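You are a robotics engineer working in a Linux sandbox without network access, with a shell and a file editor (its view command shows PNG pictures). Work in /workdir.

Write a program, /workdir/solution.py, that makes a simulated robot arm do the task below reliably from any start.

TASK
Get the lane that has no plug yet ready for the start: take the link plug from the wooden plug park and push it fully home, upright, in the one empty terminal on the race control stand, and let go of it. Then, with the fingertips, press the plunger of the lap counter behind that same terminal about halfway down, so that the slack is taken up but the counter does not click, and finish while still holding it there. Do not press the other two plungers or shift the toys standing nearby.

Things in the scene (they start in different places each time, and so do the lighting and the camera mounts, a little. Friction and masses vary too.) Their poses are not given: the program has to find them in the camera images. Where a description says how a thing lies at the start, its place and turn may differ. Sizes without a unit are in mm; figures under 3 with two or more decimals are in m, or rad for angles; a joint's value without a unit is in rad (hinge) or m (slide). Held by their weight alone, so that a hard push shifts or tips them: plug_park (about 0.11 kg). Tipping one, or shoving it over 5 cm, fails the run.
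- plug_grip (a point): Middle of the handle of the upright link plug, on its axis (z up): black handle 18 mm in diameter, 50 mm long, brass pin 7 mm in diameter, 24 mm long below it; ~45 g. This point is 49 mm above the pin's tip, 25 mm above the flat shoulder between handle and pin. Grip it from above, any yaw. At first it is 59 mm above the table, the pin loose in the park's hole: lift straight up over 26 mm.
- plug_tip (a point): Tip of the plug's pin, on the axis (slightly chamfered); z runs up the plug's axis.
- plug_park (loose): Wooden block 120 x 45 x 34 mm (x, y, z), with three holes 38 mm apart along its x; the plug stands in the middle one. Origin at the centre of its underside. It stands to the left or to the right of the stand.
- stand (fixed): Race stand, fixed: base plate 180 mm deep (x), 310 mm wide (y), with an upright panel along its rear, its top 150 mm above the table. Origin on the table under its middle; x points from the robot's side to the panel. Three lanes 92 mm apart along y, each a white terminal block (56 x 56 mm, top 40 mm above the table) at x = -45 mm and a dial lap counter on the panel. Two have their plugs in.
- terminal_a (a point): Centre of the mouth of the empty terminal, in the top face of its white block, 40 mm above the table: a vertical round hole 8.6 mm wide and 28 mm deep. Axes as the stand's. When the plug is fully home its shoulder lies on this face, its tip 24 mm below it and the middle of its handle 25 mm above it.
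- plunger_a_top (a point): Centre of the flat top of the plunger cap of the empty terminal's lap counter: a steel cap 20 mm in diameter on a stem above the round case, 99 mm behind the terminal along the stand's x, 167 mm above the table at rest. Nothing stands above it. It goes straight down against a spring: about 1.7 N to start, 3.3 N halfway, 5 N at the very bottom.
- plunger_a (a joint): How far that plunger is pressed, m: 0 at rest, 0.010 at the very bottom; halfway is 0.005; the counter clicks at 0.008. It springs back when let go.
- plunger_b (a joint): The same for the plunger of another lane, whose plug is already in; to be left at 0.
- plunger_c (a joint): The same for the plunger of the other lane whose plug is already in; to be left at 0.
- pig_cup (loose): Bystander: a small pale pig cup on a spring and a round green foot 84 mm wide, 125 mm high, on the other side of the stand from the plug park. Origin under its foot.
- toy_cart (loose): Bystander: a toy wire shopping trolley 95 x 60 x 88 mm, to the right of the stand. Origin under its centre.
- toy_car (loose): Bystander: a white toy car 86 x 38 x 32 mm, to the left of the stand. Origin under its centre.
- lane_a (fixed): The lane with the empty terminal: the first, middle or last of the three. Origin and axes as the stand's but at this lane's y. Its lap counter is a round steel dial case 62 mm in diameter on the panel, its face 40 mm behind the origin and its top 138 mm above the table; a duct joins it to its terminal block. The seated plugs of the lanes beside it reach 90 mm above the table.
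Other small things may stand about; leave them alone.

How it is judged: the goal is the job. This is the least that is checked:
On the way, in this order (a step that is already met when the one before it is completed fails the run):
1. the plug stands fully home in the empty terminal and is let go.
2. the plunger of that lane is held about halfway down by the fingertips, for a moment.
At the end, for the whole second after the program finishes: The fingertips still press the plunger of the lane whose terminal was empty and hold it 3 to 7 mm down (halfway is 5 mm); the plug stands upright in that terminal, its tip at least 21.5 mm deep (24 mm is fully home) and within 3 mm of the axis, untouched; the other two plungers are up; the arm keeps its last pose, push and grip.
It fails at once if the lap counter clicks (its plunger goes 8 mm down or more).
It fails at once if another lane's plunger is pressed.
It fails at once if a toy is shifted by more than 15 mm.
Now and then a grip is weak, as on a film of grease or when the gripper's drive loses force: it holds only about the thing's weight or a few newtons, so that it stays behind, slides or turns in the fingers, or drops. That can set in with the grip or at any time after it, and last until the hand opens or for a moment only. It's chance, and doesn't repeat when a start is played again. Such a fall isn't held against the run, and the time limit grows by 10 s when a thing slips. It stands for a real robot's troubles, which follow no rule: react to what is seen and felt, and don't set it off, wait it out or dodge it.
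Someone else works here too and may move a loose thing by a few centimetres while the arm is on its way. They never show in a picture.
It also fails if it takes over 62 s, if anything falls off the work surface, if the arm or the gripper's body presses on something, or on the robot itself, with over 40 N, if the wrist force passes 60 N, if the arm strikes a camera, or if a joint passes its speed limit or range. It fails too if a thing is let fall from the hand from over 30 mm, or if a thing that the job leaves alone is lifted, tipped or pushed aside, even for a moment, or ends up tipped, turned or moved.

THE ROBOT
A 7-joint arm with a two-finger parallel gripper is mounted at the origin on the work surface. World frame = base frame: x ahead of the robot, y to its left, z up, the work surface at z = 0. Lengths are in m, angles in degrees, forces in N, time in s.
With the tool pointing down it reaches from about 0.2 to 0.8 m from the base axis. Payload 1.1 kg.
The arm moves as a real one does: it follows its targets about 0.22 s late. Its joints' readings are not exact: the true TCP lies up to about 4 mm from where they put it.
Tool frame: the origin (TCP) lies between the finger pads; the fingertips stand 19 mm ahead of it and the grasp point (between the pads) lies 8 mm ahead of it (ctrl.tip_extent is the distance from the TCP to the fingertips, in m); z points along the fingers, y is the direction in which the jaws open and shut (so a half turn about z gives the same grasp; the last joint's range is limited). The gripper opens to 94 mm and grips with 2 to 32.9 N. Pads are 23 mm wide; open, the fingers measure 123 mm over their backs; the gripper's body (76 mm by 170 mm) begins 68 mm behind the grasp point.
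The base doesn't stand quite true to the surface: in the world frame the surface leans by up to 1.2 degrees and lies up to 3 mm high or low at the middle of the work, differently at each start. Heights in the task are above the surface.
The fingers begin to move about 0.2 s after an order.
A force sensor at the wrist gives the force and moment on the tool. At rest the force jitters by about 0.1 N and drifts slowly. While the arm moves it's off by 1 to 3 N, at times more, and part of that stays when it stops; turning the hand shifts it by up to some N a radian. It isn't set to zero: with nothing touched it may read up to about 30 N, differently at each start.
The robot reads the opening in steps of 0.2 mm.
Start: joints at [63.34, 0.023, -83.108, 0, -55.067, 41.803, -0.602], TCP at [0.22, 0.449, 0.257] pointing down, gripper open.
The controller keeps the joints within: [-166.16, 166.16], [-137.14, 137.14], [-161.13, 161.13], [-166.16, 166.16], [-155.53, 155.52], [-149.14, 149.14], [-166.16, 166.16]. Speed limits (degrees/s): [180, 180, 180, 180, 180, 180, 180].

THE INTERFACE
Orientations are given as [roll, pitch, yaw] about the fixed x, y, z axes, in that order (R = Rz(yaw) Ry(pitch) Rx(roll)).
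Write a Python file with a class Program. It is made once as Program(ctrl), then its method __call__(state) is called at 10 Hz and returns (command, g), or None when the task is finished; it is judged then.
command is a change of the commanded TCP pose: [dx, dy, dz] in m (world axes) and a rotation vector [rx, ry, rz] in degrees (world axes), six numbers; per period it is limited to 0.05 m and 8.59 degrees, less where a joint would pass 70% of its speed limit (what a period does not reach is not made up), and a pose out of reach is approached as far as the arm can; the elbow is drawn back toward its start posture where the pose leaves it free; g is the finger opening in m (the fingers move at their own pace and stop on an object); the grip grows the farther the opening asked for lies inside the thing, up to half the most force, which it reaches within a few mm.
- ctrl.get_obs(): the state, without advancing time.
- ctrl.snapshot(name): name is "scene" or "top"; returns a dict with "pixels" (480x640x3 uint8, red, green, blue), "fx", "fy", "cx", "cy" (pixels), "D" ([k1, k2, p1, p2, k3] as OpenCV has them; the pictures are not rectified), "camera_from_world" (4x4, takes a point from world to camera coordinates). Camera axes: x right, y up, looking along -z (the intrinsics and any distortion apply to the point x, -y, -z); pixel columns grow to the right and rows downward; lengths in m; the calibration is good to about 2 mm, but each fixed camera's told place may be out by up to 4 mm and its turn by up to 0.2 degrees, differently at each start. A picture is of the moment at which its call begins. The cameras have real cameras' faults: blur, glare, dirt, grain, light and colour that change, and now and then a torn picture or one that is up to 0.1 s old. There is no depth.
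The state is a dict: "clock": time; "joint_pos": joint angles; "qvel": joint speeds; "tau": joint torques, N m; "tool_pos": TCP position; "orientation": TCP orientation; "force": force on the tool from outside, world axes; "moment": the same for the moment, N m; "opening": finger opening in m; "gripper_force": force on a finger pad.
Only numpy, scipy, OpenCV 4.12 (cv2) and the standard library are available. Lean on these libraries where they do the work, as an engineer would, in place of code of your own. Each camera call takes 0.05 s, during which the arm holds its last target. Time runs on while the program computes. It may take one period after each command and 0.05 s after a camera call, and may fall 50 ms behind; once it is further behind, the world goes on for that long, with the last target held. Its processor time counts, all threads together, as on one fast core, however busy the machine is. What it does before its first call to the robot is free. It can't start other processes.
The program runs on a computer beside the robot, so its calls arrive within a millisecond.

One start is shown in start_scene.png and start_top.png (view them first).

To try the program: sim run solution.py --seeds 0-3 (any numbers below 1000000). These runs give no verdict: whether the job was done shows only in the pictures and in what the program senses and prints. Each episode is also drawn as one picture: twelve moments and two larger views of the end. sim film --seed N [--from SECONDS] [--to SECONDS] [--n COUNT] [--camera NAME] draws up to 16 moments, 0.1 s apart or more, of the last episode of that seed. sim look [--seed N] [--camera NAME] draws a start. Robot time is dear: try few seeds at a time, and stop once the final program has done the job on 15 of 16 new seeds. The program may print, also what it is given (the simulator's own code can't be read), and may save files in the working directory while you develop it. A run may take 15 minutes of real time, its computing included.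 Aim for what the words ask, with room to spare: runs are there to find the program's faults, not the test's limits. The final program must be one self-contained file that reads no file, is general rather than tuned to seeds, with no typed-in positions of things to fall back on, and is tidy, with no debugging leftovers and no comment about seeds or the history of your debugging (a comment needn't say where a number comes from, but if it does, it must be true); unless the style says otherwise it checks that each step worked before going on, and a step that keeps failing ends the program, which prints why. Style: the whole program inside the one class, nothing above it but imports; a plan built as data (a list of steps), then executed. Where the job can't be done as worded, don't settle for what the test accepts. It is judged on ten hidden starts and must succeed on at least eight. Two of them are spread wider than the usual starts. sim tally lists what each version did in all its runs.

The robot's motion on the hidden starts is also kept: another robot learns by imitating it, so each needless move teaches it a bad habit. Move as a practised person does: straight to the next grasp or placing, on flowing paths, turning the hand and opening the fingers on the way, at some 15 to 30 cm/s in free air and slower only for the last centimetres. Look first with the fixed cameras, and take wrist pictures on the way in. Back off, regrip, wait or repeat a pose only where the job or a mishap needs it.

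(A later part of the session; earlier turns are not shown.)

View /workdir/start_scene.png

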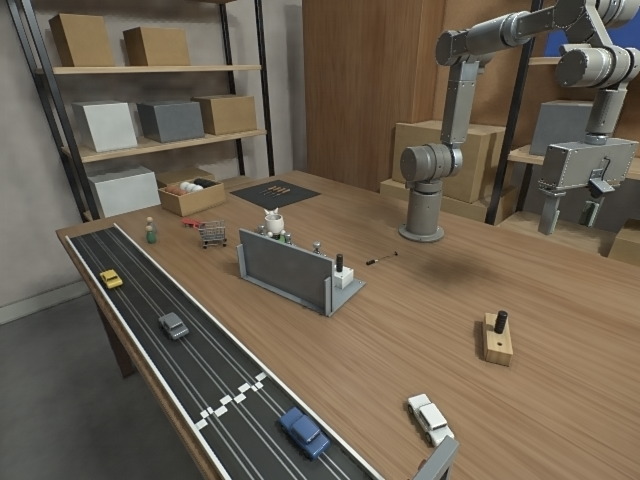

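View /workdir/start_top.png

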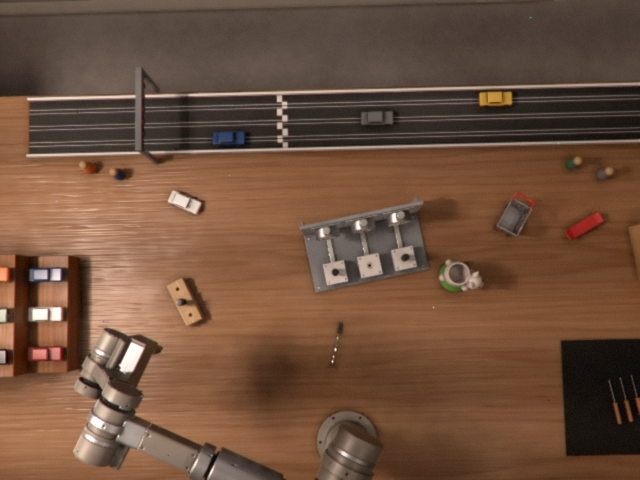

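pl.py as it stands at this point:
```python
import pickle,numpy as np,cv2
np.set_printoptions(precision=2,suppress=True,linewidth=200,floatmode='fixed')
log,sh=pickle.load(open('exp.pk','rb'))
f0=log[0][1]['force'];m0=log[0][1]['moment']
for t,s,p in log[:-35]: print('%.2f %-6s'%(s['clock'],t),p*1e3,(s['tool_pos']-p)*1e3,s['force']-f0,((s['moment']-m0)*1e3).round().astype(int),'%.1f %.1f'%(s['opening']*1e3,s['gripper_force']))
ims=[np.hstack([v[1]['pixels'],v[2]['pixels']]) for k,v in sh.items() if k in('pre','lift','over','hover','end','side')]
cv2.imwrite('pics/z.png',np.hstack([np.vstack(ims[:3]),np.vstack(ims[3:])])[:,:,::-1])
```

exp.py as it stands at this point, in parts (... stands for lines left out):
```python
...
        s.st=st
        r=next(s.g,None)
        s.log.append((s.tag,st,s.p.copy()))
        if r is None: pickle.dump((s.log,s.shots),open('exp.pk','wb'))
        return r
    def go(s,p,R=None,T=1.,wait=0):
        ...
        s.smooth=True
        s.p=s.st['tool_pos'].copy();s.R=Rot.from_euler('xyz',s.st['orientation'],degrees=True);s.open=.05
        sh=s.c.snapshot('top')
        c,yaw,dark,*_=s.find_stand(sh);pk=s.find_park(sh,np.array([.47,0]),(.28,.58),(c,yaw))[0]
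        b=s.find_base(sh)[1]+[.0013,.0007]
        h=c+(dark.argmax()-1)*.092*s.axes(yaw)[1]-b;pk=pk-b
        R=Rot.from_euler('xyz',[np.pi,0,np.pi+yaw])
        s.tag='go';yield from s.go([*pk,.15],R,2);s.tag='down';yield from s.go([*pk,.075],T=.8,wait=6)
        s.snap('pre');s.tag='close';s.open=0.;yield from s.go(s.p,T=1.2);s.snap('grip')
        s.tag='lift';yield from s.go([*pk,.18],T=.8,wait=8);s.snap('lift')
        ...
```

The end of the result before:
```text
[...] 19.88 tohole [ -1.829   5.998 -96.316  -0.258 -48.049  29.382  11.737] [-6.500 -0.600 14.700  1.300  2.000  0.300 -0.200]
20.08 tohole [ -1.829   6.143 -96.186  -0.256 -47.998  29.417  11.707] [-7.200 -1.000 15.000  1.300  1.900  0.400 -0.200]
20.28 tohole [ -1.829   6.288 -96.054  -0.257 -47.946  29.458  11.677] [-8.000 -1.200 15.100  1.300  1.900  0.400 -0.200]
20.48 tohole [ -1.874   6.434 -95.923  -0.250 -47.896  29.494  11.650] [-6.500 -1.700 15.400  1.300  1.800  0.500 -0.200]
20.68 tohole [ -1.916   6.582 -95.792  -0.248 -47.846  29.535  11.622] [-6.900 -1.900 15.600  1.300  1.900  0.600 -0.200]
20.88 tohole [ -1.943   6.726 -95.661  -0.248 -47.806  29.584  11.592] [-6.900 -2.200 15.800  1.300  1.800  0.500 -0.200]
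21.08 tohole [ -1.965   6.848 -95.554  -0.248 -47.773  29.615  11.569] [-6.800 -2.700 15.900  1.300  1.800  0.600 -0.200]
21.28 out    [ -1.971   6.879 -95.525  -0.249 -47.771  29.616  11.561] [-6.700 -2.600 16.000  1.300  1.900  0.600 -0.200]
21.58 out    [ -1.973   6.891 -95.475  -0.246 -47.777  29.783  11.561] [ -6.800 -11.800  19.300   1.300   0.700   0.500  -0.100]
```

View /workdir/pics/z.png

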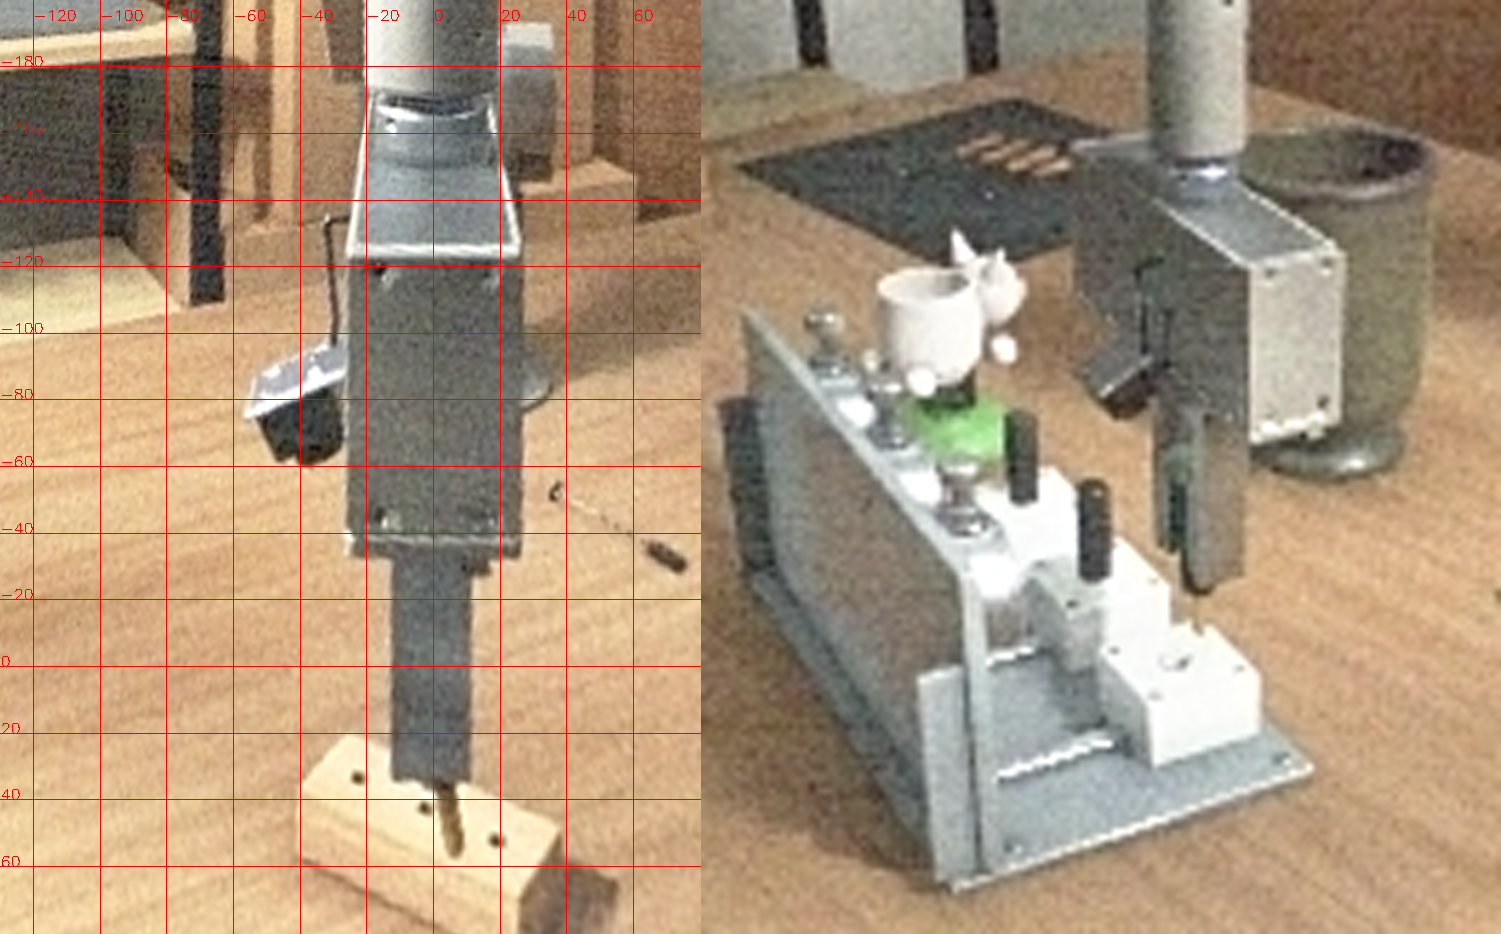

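```bash
cd /workdir; python3 - <<'E'
s=open('exp.py').read()
i=s.index("        s.tag='go'")
s=s[:i]+'''        s.tag='go';yield from s.go([*pk,.15],R,2);s.tag='down';yield from s.go([*pk,.072],T=.8,wait=6)
        s.tag='close';s.open=0.;yield from s.go(s.p,T=.7)
        s.tag='lift';yield from s.go([*pk,.16],T=.8)
        s.tag='carry';yield from s.go([*h,.16],T=1.8)
        p2=s.fit_dots(s.c.snapshot('top'),pk+b,pky,.034,np.array([[.038,0],[0,0],[-.038,0]]),.003)[0]-b
        print(pk,p2,h);h=h+pk-p2;s.h=h
        s.tag='down';yield from s.go([*h,.105],T=.8,wait=4)
        t=np.array([-h[1],h[0]])/np.linalg.norm(h);r=h/np.linalg.norm(h);zt=.102
        for k,dx in enumerate([-3,-1.5,0,1.5,3]):
            s.smooth=True;s.tag='pos%.1f'%dx
            yield from s.go([*(h+r*dx*1e-3-t*.006),zt+.003],T=.4,wait=9)
            s.smooth=False;s.tag='touch';f0=s.st['force'].copy()
            while s.st['force'][2]-f0[2]<1.2 and s.p[2]>.088: yield from s.go(s.p-[0,0,.0005],T=.1)
            zt=s.st['tool_pos'][2]
            s.tag='sweep';yield from s.go(s.p+[*(t*.004),.0005],T=.1)
            for i in range(30):
                yield from s.go(s.p+[*(t*.0004),0],T=.1)
                if np.linalg.norm((s.st['force']-f0)[:2])>8: break
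            s.tag='up';yield from s.go(s.p+[*(-t*.004),.008],T=.1,wait=2)
        s.smooth=True;s.tag='out';yield from s.go([*pk,.16],T=2.)
        yield from s.go([*pk,.11],T=.6,wait=5);yield from s.go([*pk,.074],T=1.5,wait=4);s.open=.04;yield from s.go(s.p,T=.5)
        yield from s.go([*pk,.22],T=1);s.open=0
        q=h+.099*s.axes(yaw)[0]
        yield from s.go([*q,.22],T=1.8);s.tag='pl';yield from s.go([*q,.2],T=.5,wait=5);s.smooth=False
        f0=s.st['force'].copy()
        while s.st['force'][2]-f0[2]<1.2 and s.p[2]>.17: yield from s.go(s.p-[0,0,.0008],T=.1)
        s.tag='press';yield from s.go(s.p-[0,0,.002],T=.5,wait=12);s.snap('end')
'''
s=s.replace("pk=s.find_park(sh,np.array([.47,0]),(.28,.58),(c,yaw))[0]","pk,pky=s.find_park(sh,np.array([.47,0]),(.28,.58),(c,yaw))[:2]").replace("(s.log,s.shots)","(s.log,s.shots,s.h)")
open('exp2.py','w').write(s)
E
sim run exp2.py --seeds 0; cat > pl.py <<'E'
import pickle,numpy as np,cv2
np.set_printoptions(precision=2,suppress=True,linewidth=200,floatmode='fixed')
log,sh,h=pickle.load(open('exp.pk','rb'))
t_=np.array([-h[1],h[0]])/np.linalg.norm(h);r=h/np.linalg.norm(h);M=np.array([[*r,0],[*t_,0],[0,0,1]]);H=np.r_[h,0]
last='';f0=0
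for t,s,p in log:
    if t in('touch','pl') and last!=t:f0=s['force']
    last=t
    if t[:3] in('pos','tou','swe','up','pl','pre'): print('%.1f %-6s'%(s['clock'],t),M@(p-H)*1e3,M@(s['tool_pos']-H)*1e3,(M@(s['force']-f0)).round(1),s['tau'][:3].round().astype(int))
E
python3 pl.py
```

```text
seed 0: ran (50.15 s, 0.15 s of it while the program computed)
  peaks (forces smoothed over 0.04 s; joint_speed as a share of its limit): {'wrist_N': 40.12, 'joint_speed': 0.18}
  printed:
    [0.45157666 0.27870882] [0.44868725 0.27748964] [ 0.51257544 -0.01758291]
seed 0 drawn, picture: /workdir/pics/film_28_0.png
1 run
8.2 pos-3.0 [ -0.47  -0.94 105.00] [  0.36  -0.82 106.48] [ 7.10 -0.50 -8.20] [-2 -8 10]
8.2 pos-3.0 [ -1.50  -3.00 105.00] [  0.35  -0.82 106.25] [ 7.20 -0.70 -8.10] [-1 -9  9]
8.3 pos-3.0 [ -2.53  -5.06 105.00] [  0.14  -0.37 105.94] [ 7.00 -0.80 -7.90] [ -3 -11   9]
8.4 pos-3.0 [ -3.00  -6.00 105.00] [ -0.44  -0.33 105.18] [ 6.90 -0.60 -8.00] [ -9 -16   9]
8.6 pos-3.0 [ -3.00  -6.00 105.00] [ -1.35  -0.89 104.05] [ 7.30 -0.40 -8.50] [-10 -22   9]
8.7 pos-3.0 [ -3.00  -6.00 105.00] [ -2.21  -2.69 103.00] [ 7.20 -1.20 -8.70] [ -9 -29  10]
8.8 pos-3.0 [ -3.00  -6.00 105.00] [ -2.64  -4.14 102.77] [ 7.40 -0.40 -8.50] [ -9 -30  10]
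8.8 pos-3.0 [ -3.00  -6.00 105.00] [ -2.38  -4.95 103.91] [ 6.90 -0.30 -8.70] [ -9 -29   9]
8.9 pos-3.0 [ -3.00  -6.00 105.00] [ -2.09  -5.32 104.96] [ 6.70 -0.70 -8.40] [ -9 -28   9]
9.1 pos-3.0 [ -3.00  -6.00 105.00] [ -1.96  -5.49 105.52] [ 7.00 -0.80 -8.40] [ -9 -28   9]
9.2 pos-3.0 [ -3.00  -6.00 105.00] [ -2.38  -5.55 105.70] [ 7.20 -0.60 -8.40] [ -9 -29   9]
9.2 pos-3.0 [ -3.00  -6.00 105.00] [ -2.55  -5.58 105.75] [ 7.10 -0.50 -8.30] [ -9 -29   9]
9.3 pos-3.0 [ -3.00  -6.00 105.00] [ -2.63  -5.58 105.79] [ 7.20 -0.60 -8.40] [ -9 -29  10]
9.4 touch  [ -3.00  -6.00 104.50] [ -2.68  -5.59 105.81] [0.00 0.00 0.00] [ -9 -29   9]
9.6 touch  [ -3.00  -6.00 104.00] [ -2.71  -5.58 105.81] [ 0.00 -0.00  0.10] [ -9 -29   9]
9.7 touch  [ -3.00  -6.00 103.50] [ -2.80  -5.59 105.72] [ 0.10 -0.20  0.20] [ -9 -28   9]
9.8 touch  [ -3.00  -6.00 103.00] [ -2.91  -5.58 105.51] [-0.10 -0.30  0.00] [ -9 -27  10]
9.8 touch  [ -3.00  -6.00 102.50] [ -2.94  -5.58 105.27] [ 0.10 -0.10  0.20] [ -9 -25   9]
9.9 touch  [ -3.00  -6.00 102.00] [ -3.04  -5.58 105.00] [-0.00 -0.00  0.20] [ -9 -23   9]
10.1 touch  [ -3.00  -6.00 101.50] [ -3.15  -5.58 104.73] [-0.10 -0.00  0.00] [ -9 -21   9]
10.2 touch  [ -3.00  -6.00 101.00] [ -3.25  -5.58 104.45] [0.00 0.10 0.00] [ -9 -18   9]
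10.2 touch  [ -3.00  -6.00 100.50] [ -3.35  -5.57 104.18] [-0.20 -0.00  0.30] [ -9 -15   9]
10.3 touch  [ -3.00  -6.00 100.00] [ -3.44  -5.57 103.90] [-0.20 -0.20  0.00] [ -9 -12   9]
10.4 touch  [-3.00 -6.00 99.50] [ -2.80  -5.59 103.75] [-0.00  0.20 -0.00] [-9 -8  9]
10.6 touch  [-3.00 -6.00 99.00] [ -2.52  -5.59 103.35] [ 0.10 -0.00  0.30] [-9 -7  9]
10.7 touch  [-3.00 -6.00 98.50] [ -2.66  -5.59 102.06] [ 0.20 -0.20  0.40] [-9 -8  9]
10.8 touch  [-3.00 -6.00 98.00] [ -2.82  -5.59 100.90] [-0.20 -0.20  0.40] [-9 -8  9]
10.8 touch  [-3.00 -6.00 97.50] [ -2.84  -5.58 100.10] [-0.10 -0.20  0.00] [-9 -8  9]
10.9 touch  [-3.00 -6.00 97.00] [-2.82 -5.58 99.48] [ 0.10 -0.10  0.10] [-9 -8  9]
11.1 sweep  [-3.00 -2.00 97.50] [-2.71 -5.59 99.13] [-0.10 -0.00  1.90] [-9 -8  9]
11.2 sweep  [-3.00 -1.60 97.50] [-2.59 -5.60 98.98] [-0.70 -0.10  3.20] [-7 -7  8]
11.2 sweep  [-3.00 -1.20 97.50] [-2.54 -5.60 98.90] [-0.70 -0.10  3.90] [ 1 -7  8]
11.3 sweep  [-3.00 -0.80 97.50] [-2.53 -5.59 98.86] [-0.90 -0.20  4.30] [ 7 -6  8]
11.4 sweep  [-3.00 -0.40 97.50] [-2.54 -5.41 98.81] [-1.00 -1.50  4.40] [10 -6  8]
11.6 sweep  [-3.00 -0.00 97.50] [-2.58 -4.18 98.72] [-0.30 -2.30  3.60] [10 -6  8]
11.7 sweep  [-3.00  0.40 97.50] [-2.93 -2.25 97.97] [0.10 0.00 0.50] [ 9 -8  9]
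11.8 sweep  [-3.00  0.80 97.50] [-3.30 -0.79 97.30] [ 0.20 -0.60  0.20] [ 8 -9 10]
11.8 sweep  [-3.00  1.20 97.50] [-3.29  0.10 97.30] [-0.00 -0.70  0.60] [ 9 -9 10]
11.9 sweep  [-3.00  1.60 97.50] [-3.28  0.57 97.31] [ 0.40 -1.70  0.60] [  9 -10  11]
12.1 sweep  [-3.00  2.00 97.50] [-3.28  0.88 97.31] [ 0.00 -2.60  0.80] [ 10 -11  11]
12.2 sweep  [-3.00  2.40 97.50] [-3.28  1.15 97.32] [ 0.20 -3.70  1.10] [ 10 -11  12]
12.2 sweep  [-3.00  2.80 97.50] [-3.29  1.42 97.32] [-0.00 -4.70  1.30] [ 11 -12  12]
12.3 sweep  [-3.00  3.20 97.50] [-3.29  1.70 97.33] [-0.10 -5.90  1.40] [ 12 -13  13]
12.4 sweep  [-3.00  3.60 97.50] [-3.30  1.89 97.33] [-0.50 -6.50  1.70] [ 12 -13  13]
12.6 sweep  [-3.00  4.00 97.50] [-3.30  1.97 97.33] [-0.30 -6.80  1.80] [ 12 -13  13]
12.7 sweep  [-3.00  4.40 97.50] [-3.31  2.10 97.33] [-0.30 -7.30  1.80] [ 13 -13  13]
12.8 sweep  [-3.00  4.80 97.50] [-3.32  2.24 97.33] [-0.60 -7.80  1.90] [ 13 -13  13]
12.8 up     [ -3.00   0.80 105.50] [-3.33  2.39 97.33] [-0.60 -8.20  1.90] [ 13 -13  13]
12.9 up     [ -3.00   0.80 105.50] [-3.33  2.48 97.34] [-0.60 -8.40  1.90] [ 12 -15  14]
13.1 up     [ -3.00   0.80 105.50] [-3.78  2.51 97.37] [ 0.60 -7.90  1.90] [  6 -24  19]
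13.2 pos-1.5 [ -2.77  -0.26 104.97] [-4.33  2.57 97.40] [ 1.60 -6.50  1.30] [  4 -27  21]
13.2 pos-1.5 [ -2.25  -2.60 103.81] [-4.36  2.61 97.77] [ 1.60 -5.50 -0.50] [  2 -28  21]
13.3 pos-1.5 [ -1.73  -4.94 102.65] [-4.26  2.63 98.07] [ 1.60 -5.00 -0.40] [ -1 -26  21]
13.4 pos-1.5 [ -1.50  -6.00 102.13] [-4.15  2.64 98.21] [ 1.00 -4.50 -0.40] [ -8 -24  22]
13.6 pos-1.5 [ -1.50  -6.00 102.13] [-3.79  1.78 99.15] [-0.30  0.40  0.00] [-10 -25  22]
13.7 pos-1.5 [ -1.50  -6.00 102.13] [ -2.85  -0.41 100.33] [-0.30  0.00 -0.20] [ -9 -25  22]
13.8 pos-1.5 [ -1.50  -6.00 102.13] [ -2.24  -2.88 101.17] [-0.10  0.20  0.20] [ -9 -27  22]
13.8 pos-1.5 [ -1.50  -6.00 102.13] [ -1.88  -4.41 101.65] [-0.20  0.10  0.10] [ -9 -28  22]
13.9 pos-1.5 [ -1.50  -6.00 102.13] [ -1.73  -5.22 101.90] [-0.40  0.10  0.20] [ -9 -29  22]
14.1 pos-1.5 [ -1.50  -6.00 102.13] [ -1.67  -5.60 102.03] [-0.30  0.30  0.00] [ -9 -30  22]
14.2 pos-1.5 [ -1.50  -6.00 102.13] [ -1.63  -5.76 102.11] [-0.10  0.40 -0.10] [ -9 -31  22]
14.2 pos-1.5 [ -1.50  -6.00 102.13] [ -1.48  -5.71 102.68] [ 0.00 -0.00  0.10] [ -9 -28  22]
14.3 pos-1.5 [ -1.50  -6.00 102.13] [ -1.41  -5.40 102.94] [-0.10  0.00  0.10] [ -9 -29  22]
14.4 touch  [ -1.50  -6.00 101.63] [ -1.40  -5.41 102.97] [0.00 0.00 0.00] [ -9 -29  22]
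14.6 touch  [ -1.50  -6.00 101.13] [ -1.40  -5.41 102.98] [0.00 0.10 0.00] [ -9 -29  22]
14.7 touch  [ -1.50  -6.00 100.63] [ -1.40  -5.41 102.98] [ 0.10  0.00 -0.10] [ -9 -28  22]
14.8 touch  [ -1.50  -6.00 100.13] [ -1.39  -5.41 102.98] [ 0.00 -0.00 -0.00] [ -9 -26  21]
14.8 touch  [-1.50 -6.00 99.63] [ -1.40  -5.40 102.98] [ 0.10 -0.10  0.00] [ -9 -25  20]
14.9 touch  [-1.50 -6.00 99.13] [ -1.03  -5.41 102.98] [-0.00 -0.00 -0.20] [ -9 -22  19]
15.1 touch  [-1.50 -6.00 98.63] [ -0.78  -5.42 102.99] [ 0.00 -0.10  0.20] [ -9 -20  18]
15.2 touch  [-1.50 -6.00 98.13] [ -0.55  -5.43 102.99] [-0.20  0.10 -0.00] [ -9 -17  16]
15.2 touch  [-1.50 -6.00 97.63] [ -0.33  -5.43 102.98] [0.10 0.10 0.10] [ -9 -13  14]
15.3 touch  [-1.50 -6.00 97.13] [ -0.14  -5.43 102.98] [ 0.10 -0.20  0.00] [ -9 -10  12]
15.4 touch  [-1.50 -6.00 96.63] [  0.59  -5.45 103.07] [0.30 0.20 0.20] [-9 -6  9]
15.6 touch  [-1.50 -6.00 96.13] [  0.70  -5.45 101.92] [ 0.10 -0.50 -0.10] [-9 -8  9]
15.7 touch  [-1.50 -6.00 95.63] [-0.39 -5.42 99.76] [ 0.60 -0.50 -0.10] [-9 -9 10]
15.8 sweep  [-1.50 -2.00 96.13] [-0.37 -5.43 99.00] [-0.00 -0.10  4.40] [-9 -6  8]
15.8 sweep  [-1.50 -1.60 96.13] [-0.21 -5.44 98.87] [-0.70  0.00  6.40] [-7 -6  6]
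15.9 sweep  [-1.50 -1.20 96.13] [-0.16 -5.44 98.80] [-0.70  0.00  6.60] [ 0 -6  6]
16.1 sweep  [-1.50 -0.80 96.13] [-0.16 -5.44 98.81] [-0.80 -0.20  6.60] [ 3 -6  6]
16.1 sweep  [-1.50 -0.40 96.13] [-0.16 -5.44 98.80] [-0.70 -0.10  6.50] [ 5 -6  6]
16.2 sweep  [-1.50 -0.00 96.13] [-0.16 -5.44 98.80] [-0.70 -0.10  6.60] [ 7 -6  6]
16.4 sweep  [-1.50  0.40 96.13] [-0.16 -5.44 98.81] [-0.80 -0.10  6.60] [ 8 -6  6]
16.4 sweep  [-1.50  0.80 96.13] [-0.16 -5.44 98.80] [-0.90 -0.10  6.60] [10 -6  6]
16.6 sweep  [-1.50  1.20 96.13] [-0.16 -5.44 98.80] [-0.90  0.00  6.60] [11 -6  6]
16.6 sweep  [-1.50  1.60 96.13] [-0.17 -5.06 98.80] [-1.00 -2.20  6.50] [10 -6  6]
16.8 sweep  [-1.50  2.00 96.13] [-0.18 -4.80 98.79] [-1.20 -3.10  6.30] [10 -6  6]
16.9 sweep  [-1.50  2.40 96.13] [-0.19 -4.58 98.79] [-1.10 -4.10  6.20] [11 -6  6]
16.9 sweep  [-1.50  2.80 96.13] [-0.16 -4.10 98.78] [-0.60 -3.30  5.50] [10 -6  6]
17.1 sweep  [-1.50  3.20 96.13] [-0.33 -3.52 98.60] [-0.30 -4.80  7.50] [11 -5  7]
17.1 sweep  [-1.50  3.60 96.13] [-0.27 -2.84 98.47] [-0.30 -3.50  6.50] [10 -5  7]
17.2 sweep  [-1.50  4.00 96.13] [-0.30 -2.41 98.41] [-0.30 -3.30  6.00] [11 -5  7]
17.4 sweep  [-1.50  4.40 96.13] [-0.24 -1.62 98.27] [-0.20 -4.00  5.30] [11 -5  7]
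17.4 sweep  [-1.50  4.80 96.13] [-1.10  0.51 97.20] [-1.10 -2.50  4.20] [ 9 -8  9]
17.6 sweep  [-1.50  5.20 96.13] [-1.21  1.45 96.98] [-0.80 -6.00  5.30] [12 -6  8]
17.6 sweep  [-1.50  5.60 96.13] [-1.23  1.80 96.99] [-1.10 -7.10  5.50] [12 -6  8]
17.8 sweep  [-1.50  6.00 96.13] [-1.24  1.96 96.99] [-1.30 -7.70  5.80] [13 -6  8]
17.9 up     [ -1.50   2.00 104.13] [-1.25  2.10 96.99] [-1.40 -8.00  5.70] [13 -6  8]
17.9 up     [ -1.50   2.00 104.13] [-1.26  2.20 96.99] [-1.40 -8.10  6.00] [12 -9 10]
18.1 up     [ -1.50   2.00 104.13] [-1.39  2.21 97.00] [-1.10 -8.10  5.80] [  6 -17  15]
18.1 pos0.0 [ -1.27   0.75 103.79] [-1.99  2.23 97.01] [ 0.10 -7.50  4.90] [  3 -20  17]
18.2 pos0.0 [ -0.75  -2.00 103.06] [-2.28  2.27 97.01] [ 0.30 -6.80  4.70] [  2 -21  18]
18.4 pos0.0 [ -0.23  -4.75 102.33] [-2.41  2.28 97.02] [ 1.00 -6.40  4.80] [ -2 -20  19]
18.4 pos0.0 [ -0.00  -6.00 102.00] [-2.43  2.28 97.02] [ 0.80 -6.50  4.80] [ -8 -17  19]
18.6 pos0.0 [ -0.00  -6.00 102.00] [-2.30  1.35 97.11] [ 1.30 -0.50  1.90] [ -9 -15  20]
18.6 pos0.0 [ -0.00  -6.00 102.00] [-2.85 -0.31 97.73] [-0.20  0.40 -0.60] [-10 -16  22]
18.8 pos0.0 [ -0.00  -6.00 102.00] [-1.78 -2.57 99.22] [ 0.20 -0.20  0.30] [ -9 -17  22]
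18.9 pos0.0 [ -0.00  -6.00 102.00] [ -0.81  -4.14 100.47] [ 0.00  0.30 -0.10] [ -9 -19  21]
18.9 pos0.0 [ -0.00  -6.00 102.00] [ -0.40  -4.98 101.13] [ 0.30  0.20 -0.20] [ -9 -20  22]
19.1 pos0.0 [ -0.00  -6.00 102.00] [ -0.23  -5.40 101.47] [ 0.20 -0.10  0.00] [ -9 -22  22]
19.1 pos0.0 [ -0.00  -6.00 102.00] [ -0.13  -5.59 101.66] [ 0.20 -0.10 -0.00] [ -9 -23  22]
19.2 pos0.0 [ -0.00  -6.00 102.00] [ -0.10  -5.65 101.76] [ 0.10  0.10 -0.00] [ -9 -25  22]
19.4 pos0.0 [ -0.00  -6.00 102.00] [ -0.07  -5.67 101.83] [ 0.20  0.10 -0.10] [ -9 -26  22]
19.4 touch  [ -0.00  -6.00 101.50] [ -0.07  -5.67 101.86] [0.00 0.00 0.00] [ -9 -28  22]
19.6 touch  [ -0.00  -6.00 101.00] [ -0.06  -5.67 101.87] [ 0.10 -0.10 -0.20] [ -9 -29  22]
19.6 touch  [ -0.00  -6.00 100.50] [ -0.06  -5.66 101.87] [ 0.10 -0.00 -0.10] [ -9 -30  21]
19.8 touch  [ -0.00  -6.00 100.00] [ -0.06  -5.66 101.87] [ 0.10 -0.10 -0.10] [ -9 -30  21]
19.9 touch  [-0.00 -6.00 99.50] [ -0.06  -5.66 101.87] [ 0.10  0.00 -0.10] [ -9 -30  20]
19.9 touch  [-0.00 -6.00 99.00] [ -0.06  -5.66 101.87] [ 0.10 -0.00 -0.00] [ -9 -29  18]
20.1 touch  [-0.00 -6.00 98.50] [ -0.06  -5.66 101.87] [-0.10 -0.10 -0.20] [ -9 -28  17]
20.1 touch  [-0.00 -6.00 98.00] [  0.43  -5.67 101.88] [ 0.20 -0.20  0.10] [ -9 -27  15]
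20.2 touch  [-0.00 -6.00 97.50] [  0.73  -5.68 101.87] [ 0.00 -0.00 -0.10] [ -9 -25  13]
20.4 touch  [-0.00 -6.00 97.00] [  0.99  -5.69 101.87] [ 0.00 -0.00 -0.10] [ -9 -23  11]
20.4 touch  [-0.00 -6.00 96.50] [  1.92  -5.70 101.99] [ 0.00  0.10 -0.00] [ -9 -20   8]
20.6 touch  [-0.00 -6.00 96.00] [  1.67  -5.69 101.18] [ 0.10 -0.20 -0.10] [ -9 -17   9]
20.6 touch  [-0.00 -6.00 95.50] [  1.11  -5.68 100.23] [ 0.20 -0.10 -0.00] [ -9 -14  10]
20.8 touch  [-0.00 -6.00 95.00] [ 0.98 -5.68 99.67] [ 0.10 -0.10 -0.00] [ -9 -10   9]
20.9 touch  [-0.00 -6.00 94.50] [ 0.98 -5.68 99.30] [ 0.00 -0.10  1.10] [-9 -6  9]
20.9 sweep  [-0.00 -2.00 95.00] [ 1.22 -5.69 98.94] [-0.70 -0.10  7.40] [-9 -5  8]
21.1 sweep  [-0.00 -1.60 95.00] [ 1.41 -5.70 98.70] [-1.10 -0.20 10.40] [-6 -4  7]
21.1 sweep  [-0.00 -1.20 95.00] [ 1.44 -5.70 98.66] [-1.10 -0.10 10.00] [ 0 -4  7]
21.2 sweep  [-0.00 -0.80 95.00] [ 1.43 -5.70 98.66] [-1.00 -0.20 10.10] [ 3 -4  7]
21.4 sweep  [-0.00 -0.40 95.00] [ 1.44 -5.70 98.66] [-1.20 -0.20 10.10] [ 5 -4  7]
21.4 sweep  [-0.00 -0.00 95.00] [ 1.44 -5.71 98.66] [-1.00 -0.20 10.10] [ 7 -4  7]
21.6 sweep  [-0.00  0.40 95.00] [ 1.44 -5.70 98.66] [-1.40  0.00 10.10] [ 8 -4  7]
21.6 sweep  [-0.00  0.80 95.00] [ 1.44 -5.71 98.66] [-1.10  0.10 10.10] [10 -4  7]
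21.8 sweep  [-0.00  1.20 95.00] [ 1.44 -5.70 98.66] [-1.20  0.10 10.00] [11 -4  7]
21.9 sweep  [-0.00  1.60 95.00] [ 1.42 -5.34 98.66] [-1.10 -2.40 10.30] [10 -4  7]
21.9 sweep  [-0.00  2.00 95.00] [ 1.42 -5.10 98.66] [-1.40 -3.40 10.00] [10 -4  7]
22.1 sweep  [-0.00  2.40 95.00] [ 1.42 -4.90 98.65] [-1.50 -4.40 10.00] [11 -4  7]
22.1 sweep  [-0.00  2.80 95.00] [ 1.42 -4.70 98.65] [-1.60 -5.20  9.70] [11 -4  7]
22.2 sweep  [-0.00  3.20 95.00] [ 1.41 -4.49 98.65] [-1.70 -6.20  9.70] [12 -4  7]
22.4 sweep  [-0.00  3.60 95.00] [ 1.45 -4.09 98.65] [-1.20 -3.80  9.40] [11 -4  7]
22.4 sweep  [-0.00  4.00 95.00] [ 1.46 -3.47 98.64] [-0.90 -4.40  8.90] [11 -4  8]
22.6 sweep  [-0.00  4.40 95.00] [ 1.45 -3.16 98.64] [-1.00 -5.50  8.70] [11 -4  7]
22.6 sweep  [-0.00  4.80 95.00] [ 1.49 -2.78 98.64] [-0.80 -4.00  8.80] [11 -4  8]
22.8 sweep  [-0.00  5.20 95.00] [ 1.60 -2.22 98.64] [-0.60 -4.30  8.50] [11 -4  8]
22.9 sweep  [-0.00  5.60 95.00] [ 1.59 -1.91 98.63] [-0.60 -5.10  8.40] [11 -4  8]
22.9 sweep  [-0.00  6.00 95.00] [ 1.60 -1.62 98.63] [-0.80 -4.80  8.30] [12 -4  8]
23.1 sweep  [-0.00  6.40 95.00] [ 1.62 -1.10 98.64] [-0.70 -4.90  8.50] [11 -4  8]
23.1 sweep  [-0.00  6.80 95.00] [ 1.61 -0.78 98.63] [-0.60 -5.60  8.20] [12 -4  8]
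23.2 sweep  [-0.00  7.20 95.00] [ 1.84 -0.20 98.67] [-0.40 -3.70  8.10] [10 -4  8]
23.4 sweep  [-0.00  7.60 95.00] [ 1.82  0.22 98.67] [-0.40 -4.60  8.20] [11 -4  8]
23.4 sweep  [-0.00  8.00 95.00] [ 1.81  0.47 98.67] [-0.80 -5.50  8.30] [12 -4  8]
23.6 sweep  [-0.00  8.40 95.00] [ 1.87  0.95 98.69] [ 0.10 -3.40  8.40] [10 -4  8]
23.6 sweep  [-0.00  8.80 95.00] [ 1.86  1.42 98.69] [-0.30 -4.80  8.50] [11 -4  8]
23.8 sweep  [-0.00  9.20 95.00] [ 1.85  1.69 98.68] [-0.60 -5.40  8.60] [11 -4  8]
23.9 sweep  [-0.00  9.60 95.00] [ 1.83  1.91 98.68] [-0.50 -6.20  8.70] [12 -4  8]
23.9 sweep  [-0.00 10.00 95.00] [ 1.85  2.25 98.70] [-0.20 -6.00  9.00] [12 -4  8]
24.1 up     [ -0.00   6.00 103.00] [ 1.90  2.67 98.71] [-0.20 -4.70  8.90] [12 -4  8]
24.1 up     [ -0.00   6.00 103.00] [ 2.11  3.25 98.74] [-0.20 -4.10  9.90] [10 -6  9]
24.2 up     [ -0.00   6.00 103.00] [ 2.12  3.26 98.75] [-0.00 -3.70  9.90] [  4 -15  14]
24.4 pos1.5 [  0.23   4.12 102.84] [ 1.67  3.28 98.76] [ 1.20 -3.50  9.40] [  2 -18  16]
24.4 pos1.5 [  0.75  -0.00 102.47] [ 1.42  3.28 98.77] [ 1.80 -3.40  9.10] [  0 -19  18]
24.6 pos1.5 [  1.27  -4.13 102.10] [ 1.40  3.29 98.92] [ 2.10 -3.30  6.30] [ -6 -18  18]
24.6 pos1.5 [  1.50  -6.00 101.94] [ 1.47  2.86 99.04] [ 1.90 -0.30  4.80] [-10 -16  19]
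24.8 pos1.5 [  1.50  -6.00 101.94] [-0.04  0.65 99.25] [-0.10  0.00  0.40] [-10 -15  21]
24.9 pos1.5 [  1.50  -6.00 101.94] [-0.73 -2.25 99.85] [ 0.20 -0.10 -0.40] [ -9 -14  22]
24.9 pos1.5 [  1.50  -6.00 101.94] [  0.55  -4.22 101.23] [ 0.20  0.00 -0.10] [ -9 -14  22]
25.1 pos1.5 [  1.50  -6.00 101.94] [  1.39  -5.11 102.17] [ 0.20 -0.10 -0.10] [ -9 -13  22]
25.1 pos1.5 [  1.50  -6.00 101.94] [  1.53  -5.43 102.60] [-0.00 -0.10 -0.10] [ -9 -13  22]
25.2 pos1.5 [  1.50  -6.00 101.94] [  1.65  -5.55 102.81] [ 0.30 -0.20 -0.10] [ -9 -12  22]
25.4 pos1.5 [  1.50  -6.00 101.94] [  1.79  -5.59 102.95] [-0.20 -0.00 -0.00] [ -9 -12  22]
25.4 pos1.5 [  1.50  -6.00 101.94] [  1.70  -5.61 103.04] [ 0.20  0.00 -0.00] [ -9 -11  22]
25.6 pos1.5 [  1.50  -6.00 101.94] [  1.74  -5.61 103.08] [ 0.10 -0.10 -0.10] [ -9 -11  22]
25.6 touch  [  1.50  -6.00 101.44] [  1.77  -5.63 103.10] [0.00 0.00 0.00] [ -9 -10  22]
25.8 touch  [  1.50  -6.00 100.94] [  1.78  -5.64 103.11] [-0.10 -0.00  0.10] [-9 -9 22]
25.9 touch  [  1.50  -6.00 100.44] [  1.78  -5.65 103.11] [-0.10 -0.00  0.00] [-9 -8 21]
25.9 touch  [ 1.50 -6.00 99.94] [  1.78  -5.65 103.11] [-0.00  0.10  0.00] [-9 -6 21]
26.1 touch  [ 1.50 -6.00 99.44] [  1.65  -5.65 102.63] [-0.10 -0.10  0.20] [-9 -9 20]
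26.1 touch  [ 1.50 -6.00 98.94] [  1.46  -5.64 102.01] [ 0.10 -0.20 -0.10] [-9 -9 18]
26.2 touch  [ 1.50 -6.00 98.44] [  1.68  -5.65 101.68] [ 0.00 -0.10  0.20] [-9 -9 17]
26.4 touch  [ 1.50 -6.00 97.94] [  1.93  -5.65 101.43] [-0.00 -0.20 -0.00] [-9 -9 15]
26.4 touch  [ 1.50 -6.00 97.44] [  2.14  -5.66 101.19] [-0.10 -0.10  0.00] [-9 -8 13]
26.6 touch  [ 1.50 -6.00 96.94] [  2.30  -5.66 100.94] [-0.10 -0.10 -0.10] [-9 -9 11]
26.6 touch  [ 1.50 -6.00 96.44] [  2.95  -5.67 100.77] [-0.10  0.10  0.10] [-9 -9  8]
26.8 touch  [ 1.50 -6.00 95.94] [ 2.72 -5.67 99.74] [-0.20 -0.40 -0.00] [-9 -8  9]
26.9 sweep  [ 1.50 -2.00 96.44] [ 2.62 -5.67 99.09] [-0.60 -0.10  4.10] [-9 -7  8]
26.9 sweep  [ 1.50 -1.60 96.44] [ 2.72 -5.68 98.94] [-0.80 -0.30  6.70] [-7 -6  7]
27.1 sweep  [ 1.50 -1.20 96.44] [ 2.76 -5.68 98.87] [-0.90 -0.20  7.10] [ 0 -6  7]
27.1 sweep  [ 1.50 -0.80 96.44] [ 2.76 -5.68 98.88] [-0.70 -0.30  7.10] [ 3 -6  7]
27.2 sweep  [ 1.50 -0.40 96.44] [ 2.76 -5.68 98.88] [-0.70 -0.30  6.90] [ 5 -6  7]
27.4 sweep  [ 1.50 -0.00 96.44] [ 2.76 -5.68 98.87] [-0.70 -0.20  7.00] [ 7 -6  7]
27.4 sweep  [ 1.50  0.40 96.44] [ 2.76 -5.68 98.88] [-0.80 -0.20  7.10] [ 8 -6  7]
27.6 sweep  [ 1.50  0.80 96.44] [ 2.76 -5.68 98.88] [-0.80 -0.20  7.00] [ 9 -6  7]
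27.6 sweep  [ 1.50  1.20 96.44] [ 2.76 -5.67 98.87] [-0.70 -0.20  7.10] [11 -6  7]
27.8 sweep  [ 1.50  1.60 96.44] [ 2.75 -5.39 98.87] [-1.00 -2.00  7.20] [ 9 -6  7]
27.9 sweep  [ 1.50  2.00 96.44] [ 2.74 -5.11 98.87] [-1.30 -3.20  7.10] [10 -6  7]
27.9 sweep  [ 1.50  2.40 96.44] [ 2.74 -4.91 98.87] [-1.20 -4.30  7.20] [11 -6  7]
28.1 sweep  [ 1.50  2.80 96.44] [ 2.76 -4.63 98.87] [-0.90 -3.40  7.20] [11 -6  7]
28.1 sweep  [ 1.50  3.20 96.44] [ 2.77 -4.18 98.87] [-0.70 -4.10  6.80] [11 -6  7]
28.2 sweep  [ 1.50  3.60 96.44] [ 2.79 -3.84 98.88] [-0.70 -3.40  6.80] [11 -6  7]
28.4 sweep  [ 1.50  4.00 96.44] [ 2.79 -3.40 98.88] [-0.80 -4.30  7.00] [11 -6  7]
28.4 sweep  [ 1.50  4.40 96.44] [ 2.82 -3.04 98.89] [-0.60 -3.40  7.00] [11 -6  7]
28.6 sweep  [ 1.50  4.80 96.44] [ 2.80 -2.62 98.88] [-0.50 -4.50  6.80] [11 -6  7]
28.6 sweep  [ 1.50  5.20 96.44] [ 2.84 -2.21 98.89] [ 0.00 -3.60  7.00] [10 -6  7]
28.8 sweep  [ 1.50  5.60 96.44] [ 2.82 -1.83 98.88] [-0.50 -4.60  6.90] [11 -6  7]
28.9 sweep  [ 1.50  6.00 96.44] [ 2.85 -1.42 98.89] [-0.10 -3.70  6.80] [11 -6  7]
28.9 sweep  [ 1.50  6.40 96.44] [ 2.83 -1.07 98.89] [-0.30 -4.60  7.00] [11 -6  7]
29.1 sweep  [ 1.50  6.80 96.44] [ 2.94 -0.62 98.89] [-0.50 -4.10  7.10] [11 -6  7]
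29.1 sweep  [ 1.50  7.20 96.44] [ 2.97 -0.24 98.89] [ 0.10 -3.60  6.90] [11 -6  7]
29.2 sweep  [ 1.50  7.60 96.44] [ 2.96  0.20 98.90] [-0.50 -4.30  7.10] [11 -6  7]
29.4 sweep  [ 1.50  8.00 96.44] [ 2.99  0.55 98.90] [-0.20 -3.40  7.40] [11 -6  7]
29.4 sweep  [ 1.50  8.40 96.44] [ 3.11  0.99 98.91] [-0.60 -4.30  7.10] [11 -6  7]
29.6 sweep  [ 1.50  8.80 96.44] [ 3.13  1.36 98.92] [-0.30 -3.30  6.80] [11 -6  7]
29.6 sweep  [ 1.50  9.20 96.44] [ 3.12  1.80 98.92] [-0.30 -4.40  6.80] [11 -6  7]
29.8 sweep  [ 1.50  9.60 96.44] [ 3.13  2.10 98.92] [-0.10 -3.90  7.00] [11 -6  7]
29.9 sweep  [ 1.50 10.00 96.44] [ 3.12  2.50 98.92] [-0.20 -4.50  7.00] [11 -6  7]
29.9 up     [  1.50   6.00 104.44] [ 3.15  2.98 98.93] [-0.00 -3.60  7.00] [10 -6  7]
30.1 up     [  1.50   6.00 104.44] [ 3.13  3.28 98.93] [-0.10 -4.20  7.20] [10 -8  8]
30.1 up     [  1.50   6.00 104.44] [ 3.14  3.27 98.93] [-0.20 -4.50  7.30] [  4 -17  13]
30.2 pos3.0 [  1.73   4.12 104.07] [ 2.69  3.29 98.94] [ 1.10 -4.00  6.50] [  1 -20  16]
30.4 pos3.0 [  2.25  -0.00 103.26] [ 2.44  3.29 98.96] [ 1.90 -3.90  6.30] [  0 -21  17]
30.4 pos3.0 [  2.77  -4.13 102.46] [ 2.34  3.30 98.96] [ 2.00 -3.90  6.40] [ -6 -20  17]
30.6 pos3.0 [  3.00  -6.00 102.09] [ 2.38  2.80 98.98] [ 2.60 -1.00  6.30] [-10 -17  18]
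30.6 pos3.0 [  3.00  -6.00 102.09] [ 2.42  1.41 99.07] [1.30 2.60 4.80] [-11 -14  18]
30.8 pos3.0 [  3.00  -6.00 102.09] [ 1.66 -1.33 99.22] [-0.30  1.00  1.30] [ -9 -14  21]
30.9 pos3.0 [  3.00  -6.00 102.09] [ 1.17 -3.50 99.69] [-0.00  0.20  0.00] [ -8 -15  22]
30.9 pos3.0 [  3.00  -6.00 102.09] [  1.95  -4.46 100.72] [-0.20 -0.10  0.60] [ -9 -15  22]
31.1 pos3.0 [  3.00  -6.00 102.09] [  2.58  -4.77 101.56] [-0.00  0.10 -0.10] [ -9 -16  22]
31.1 pos3.0 [  3.00  -6.00 102.09] [  2.86  -4.83 102.00] [-0.10 -0.00  0.10] [ -9 -17  22]
31.2 pos3.0 [  3.00  -6.00 102.09] [  2.99  -4.84 102.23] [ 0.20  0.10 -0.20] [ -9 -17  22]
31.4 pos3.0 [  3.00  -6.00 102.09] [  3.05  -4.84 102.35] [ 0.00  0.00 -0.00] [ -9 -18  22]
31.4 pos3.0 [  3.00  -6.00 102.09] [  3.08  -5.04 102.43] [-0.10 -0.10  0.20] [ -9 -18  22]
31.6 touch  [  3.00  -6.00 101.59] [  3.09  -5.47 102.48] [0.00 0.00 0.00] [ -9 -19  22]
31.6 touch  [  3.00  -6.00 101.09] [  3.10  -5.50 102.50] [-0.00 -0.00 -0.10] [ -9 -19  22]
31.8 touch  [  3.00  -6.00 100.59] [  3.09  -5.55 102.49] [-0.10  0.20 -0.20] [ -9 -19  21]
31.9 touch  [  3.00  -6.00 100.09] [  3.09  -5.58 102.49] [-0.10  0.30 -0.00] [ -9 -19  21]
31.9 touch  [ 3.00 -6.00 99.59] [  3.10  -5.60 102.50] [-0.20  0.20 -0.10] [ -9 -18  20]
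32.0 touch  [ 3.00 -6.00 99.09] [  3.09  -5.61 102.50] [-0.10  0.00 -0.10] [ -9 -16  18]
32.1 touch  [ 3.00 -6.00 98.59] [  3.10  -5.62 102.50] [-0.20  0.10  0.10] [ -9 -14  17]
32.2 touch  [ 3.00 -6.00 98.09] [  3.58  -5.63 102.50] [ 0.10  0.10 -0.30] [ -9 -12  15]
32.4 touch  [ 3.00 -6.00 97.59] [  3.89  -5.64 102.50] [-0.30  0.10 -0.30] [ -9 -10  13]
32.5 touch  [ 3.00 -6.00 97.09] [  4.14  -5.65 102.50] [-0.10  0.10 -0.10] [-9 -7 11]
32.5 touch  [ 3.00 -6.00 96.59] [  4.91  -5.66 102.07] [-0.10 -0.00  0.10] [-9 -8  8]
32.6 touch  [ 3.00 -6.00 96.09] [  4.45  -5.66 100.48] [ 0.10 -0.30  0.00] [-9 -9  9]
32.8 sweep  [ 3.00 -2.00 96.59] [ 3.92 -5.64 99.12] [-0.00  0.10  4.30] [-9 -8  8]
32.9 sweep  [ 3.00 -1.60 96.59] [ 4.11 -5.65 99.01] [-0.90 -0.20  5.60] [-7 -6  7]
33.0 sweep  [ 3.00 -1.20 96.59] [ 4.15 -5.66 98.91] [-0.70 -0.00  6.60] [ 0 -6  7]
33.0 sweep  [ 3.00 -0.80 96.59] [ 4.15 -5.66 98.91] [-0.80  0.00  6.70] [ 3 -6  7]
33.1 sweep  [ 3.00 -0.40 96.59] [ 4.14 -5.65 98.91] [-0.60  0.00  6.70] [ 5 -6  7]
33.2 sweep  [ 3.00  0.00 96.59] [ 4.15 -5.66 98.91] [-0.70  0.00  6.70] [ 7 -6  7]
33.4 sweep  [ 3.00  0.40 96.59] [ 4.15 -5.66 98.91] [-0.60 -0.10  6.70] [ 8 -6  7]
33.5 sweep  [ 3.00  0.80 96.59] [ 4.15 -5.66 98.91] [-0.80  0.10  6.70] [ 9 -6  7]
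33.5 sweep  [ 3.00  1.20 96.59] [ 4.15 -5.66 98.91] [-0.70 -0.10  6.60] [10 -6  7]
33.6 sweep  [ 3.00  1.60 96.59] [ 4.14 -5.49 98.91] [-0.60 -0.80  6.60] [ 9 -6  7]
33.8 sweep  [ 3.00  2.00 96.59] [ 4.13 -5.35 98.91] [-0.70 -1.50  6.40] [ 9 -6  7]
33.9 sweep  [ 3.00  2.40 96.59] [ 4.13 -5.21 98.91] [-0.80 -2.00  6.50] [10 -6  7]
34.0 sweep  [ 3.00  2.80 96.59] [ 4.13 -5.08 98.91] [-1.00 -2.50  6.50] [10 -6  7]
34.0 sweep  [ 3.00  3.20 96.59] [ 4.12 -4.96 98.91] [-1.00 -2.90  6.40] [10 -6  7]
34.1 sweep  [ 3.00  3.60 96.59] [ 4.12 -4.82 98.91] [-0.80 -3.40  6.30] [10 -6  7]
34.2 sweep  [ 3.00  4.00 96.59] [ 4.12 -4.70 98.92] [-1.10 -4.00  6.30] [11 -6  7]
34.4 sweep  [ 3.00  4.40 96.59] [ 4.14 -4.45 98.92] [-0.60 -3.10  6.20] [10 -6  7]
34.5 sweep  [ 3.00  4.80 96.59] [ 4.14 -4.06 98.92] [-0.90 -4.30  6.20] [11 -6  7]
34.5 sweep  [ 3.00  5.20 96.59] [ 4.16 -3.60 98.93] [-0.70 -3.60  6.30] [10 -6  7]
34.6 sweep  [ 3.00  5.60 96.59] [ 4.18 -3.23 98.93] [-0.40 -3.20  6.40] [10 -6  7]
34.8 sweep  [ 3.00  6.00 96.59] [ 4.18 -2.85 98.93] [-0.40 -4.20  6.40] [11 -6  7]
34.9 sweep  [ 3.00  6.40 96.59] [ 4.20 -2.42 98.94] [-0.30 -3.50  6.20] [10 -6  7]
35.0 sweep  [ 3.00  6.80 96.59] [ 4.21 -2.04 98.94] [-0.10 -3.30  6.20] [10 -6  7]
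35.0 sweep  [ 3.00  7.20 96.59] [ 4.21 -1.66 98.94] [-0.30 -4.30  6.10] [11 -6  7]
35.1 sweep  [ 3.00  7.60 96.59] [ 4.22 -1.22 98.95] [-0.00 -3.90  6.20] [10 -6  7]
35.2 sweep  [ 3.00  8.00 96.59] [ 4.24 -0.85 98.95] [-0.40 -3.40  6.60] [11 -6  7]
35.4 sweep  [ 3.00  8.40 96.59] [ 4.31 -0.46 98.94] [-0.40 -4.30  6.70] [11 -6  7]
35.5 sweep  [ 3.00  8.80 96.59] [ 4.33 -0.06 98.95] [-0.40 -3.80  6.50] [10 -6  7]
35.5 sweep  [ 3.00  9.20 96.59] [ 4.33  0.31 98.95] [-0.20 -3.90  6.50] [11 -6  7]
35.6 sweep  [ 3.00  9.60 96.59] [ 4.34  0.75 98.95] [-0.20 -4.20  6.40] [11 -6  7]
35.8 sweep  [ 3.00 10.00 96.59] [ 4.43  1.13 98.96] [-0.30 -3.50  6.10] [10 -6  7]
35.9 up     [  3.00   6.00 104.59] [ 4.47  1.50 98.97] [-0.60 -4.60  6.30] [11 -6  7]
36.0 up     [  3.00   6.00 104.59] [ 4.50  1.91 98.98] [-0.30 -3.40  6.50] [ 9 -8  9]
36.0 up     [  3.00   6.00 104.59] [ 4.50  1.91 98.98] [-0.20 -3.50  6.40] [  3 -17  14]
44.5 pl     [ 96.81 -20.71 217.92] [ 87.72  -4.11 223.99] [0.00 0.00 0.00] [ -8 -14  22]
44.5 pl     [ 96.81 -20.71 212.96] [ 92.44 -12.89 222.28] [ 0.60 -2.20  0.30] [ -8 -15  21]
44.6 pl     [ 96.81 -20.71 207.04] [ 94.98 -17.37 220.72] [ 0.80 -2.40  0.70] [ -8 -14  21]
44.8 pl     [ 96.81 -20.71 202.08] [ 95.89 -19.13 218.66] [ 0.10 -1.60 -0.00] [ -8 -13  17]
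44.9 pl     [ 96.81 -20.71 200.00] [ 98.24 -19.81 217.22] [ 0.30 -1.10  0.70] [ -9 -13   8]
45.0 pl     [ 96.81 -20.71 200.00] [ 99.11 -20.07 212.90] [ 0.80 -1.30 -0.10] [ -9 -13   9]
45.0 pl     [ 96.81 -20.71 200.00] [ 97.96 -20.14 206.94] [ 0.40 -2.30  0.90] [ -9 -14  11]
45.1 pl     [ 96.81 -20.71 200.00] [ 97.33 -20.20 203.39] [-0.10 -1.90  0.50] [ -9 -14  11]
45.2 pl     [ 96.81 -20.71 200.00] [ 97.22 -20.26 202.05] [ 0.30 -1.50  0.50] [ -9 -13  10]
45.4 pl     [ 96.81 -20.71 200.00] [ 97.20 -20.30 201.57] [ 0.30 -1.70  0.60] [ -9 -13  10]
45.5 pl     [ 96.81 -20.71 199.20] [ 97.15 -20.33 201.30] [ 0.20 -1.70  0.40] [ -9 -13  10]
45.5 pl     [ 96.81 -20.71 198.40] [ 97.11 -20.33 201.14] [ 0.20 -1.70  0.50] [ -9 -13  10]
45.6 pl     [ 96.81 -20.71 197.60] [ 97.11 -20.34 200.86] [ 0.30 -1.40  0.40] [ -9 -12  10]
45.8 pl     [ 96.81 -20.71 196.80] [ 97.08 -20.34 200.36] [ 0.20 -1.40  0.50] [ -9 -11  10]
45.9 pl     [ 96.81 -20.71 196.00] [ 97.09 -20.34 199.59] [ 0.60 -1.80  0.60] [ -9 -13  10]
46.0 pl     [ 96.81 -20.71 195.20] [ 96.98 -20.34 198.30] [ 0.30 -1.70  0.30] [ -9 -13  10]
46.0 pl     [ 96.81 -20.71 194.40] [ 96.96 -20.34 197.41] [ 0.40 -1.80  0.40] [ -9 -13  10]
46.1 pl     [ 96.81 -20.71 193.60] [ 96.99 -20.34 196.74] [ 0.30 -1.50  0.60] [ -9 -13  10]
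46.2 pl     [ 96.81 -20.71 192.80] [ 97.01 -20.34 196.04] [ 0.40 -1.60  0.60] [ -9 -13  10]
46.4 pl     [ 96.81 -20.71 192.00] [ 97.01 -20.34 195.29] [ 0.20 -1.70  0.30] [ -9 -13  10]
46.5 pl     [ 96.81 -20.71 191.20] [ 97.01 -20.34 194.50] [ 0.40 -1.30  0.30] [ -9 -13  10]
46.5 pl     [ 96.81 -20.71 190.40] [ 97.01 -20.34 193.71] [ 0.40 -1.40  0.60] [ -9 -13  10]
46.6 pl     [ 96.81 -20.71 189.60] [ 97.01 -20.34 192.91] [ 0.30 -1.50  0.90] [ -9 -13  10]
46.8 pl     [ 96.81 -20.71 188.80] [ 97.01 -20.34 192.12] [ 0.20 -1.50  0.60] [ -9 -13  10]
46.9 pl     [ 96.81 -20.71 188.00] [ 97.01 -20.34 191.32] [ 0.40 -1.40  0.50] [ -9 -13  10]
47.0 pl     [ 96.81 -20.71 187.20] [ 97.01 -20.34 190.52] [ 0.30 -1.30  0.30] [ -9 -13  10]
47.0 press  [ 96.81 -20.71 186.80] [ 97.03 -20.34 190.05] [-0.30 -1.60  2.30] [ -9 -12   9]
47.1 press  [ 96.81 -20.71 186.40] [ 97.03 -20.34 189.51] [-0.40 -1.50  2.60] [ -9 -11   9]
47.2 press  [ 96.81 -20.71 186.00] [ 97.02 -20.34 188.96] [-0.30 -1.20  2.60] [ -9 -10   9]
47.4 press  [ 96.81 -20.71 185.60] [ 97.03 -20.34 188.36] [-0.40 -1.30  2.80] [ -9 -11   9]
47.5 press  [ 96.81 -20.71 185.20] [ 97.04 -20.33 187.39] [-0.40 -1.30  3.20] [ -9 -12   9]
47.5 press  [ 96.81 -20.71 185.20] [ 97.05 -20.33 186.87] [-0.50 -1.20  3.20] [ -9 -12   9]
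47.6 press  [ 96.81 -20.71 185.20] [ 97.05 -20.33 186.53] [-0.60 -1.20  3.40] [ -9 -12   9]
47.8 press  [ 96.81 -20.71 185.20] [ 97.04 -20.33 186.29] [-0.50 -1.10  3.50] [ -9 -12   9]
47.9 press  [ 96.81 -20.71 185.20] [ 97.05 -20.32 186.18] [-0.50 -1.20  3.60] [ -9 -12   9]
48.0 press  [ 96.81 -20.71 185.20] [ 97.04 -20.33 186.12] [-0.50 -1.10  3.60] [ -9 -12   9]
48.0 press  [ 96.81 -20.71 185.20] [ 97.05 -20.32 186.09] [-0.50 -1.20  3.70] [ -9 -11   9]
48.1 press  [ 96.81 -20.71 185.20] [ 97.05 -20.33 186.07] [-0.60 -1.20  3.70] [ -9 -11   9]
48.2 press  [ 96.81 -20.71 185.20] [ 97.05 -20.32 186.05] [-0.60 -1.20  3.60] [ -9 -11   9]
48.4 press  [ 96.81 -20.71 185.20] [ 97.05 -20.32 186.04] [-0.70 -1.20  3.60] [ -9 -11   9]
48.5 press  [ 96.81 -20.71 185.20] [ 97.05 -20.32 186.03] [-0.60 -1.10  3.70] [ -9 -11   9]
48.5 press  [ 96.81 -20.71 185.20] [ 97.05 -20.33 186.02] [-0.70 -1.20  3.70] [ -9 -12   9]
48.6 press  [ 96.81 -20.71 185.20] [ 97.06 -20.32 186.02] [-0.70 -1.10  3.70] [ -9 -11   9]
48.8 press  [ 96.81 -20.71 185.20] [ 97.05 -20.33 186.01] [-0.70 -1.00  3.70] [ -9 -12   9]
```

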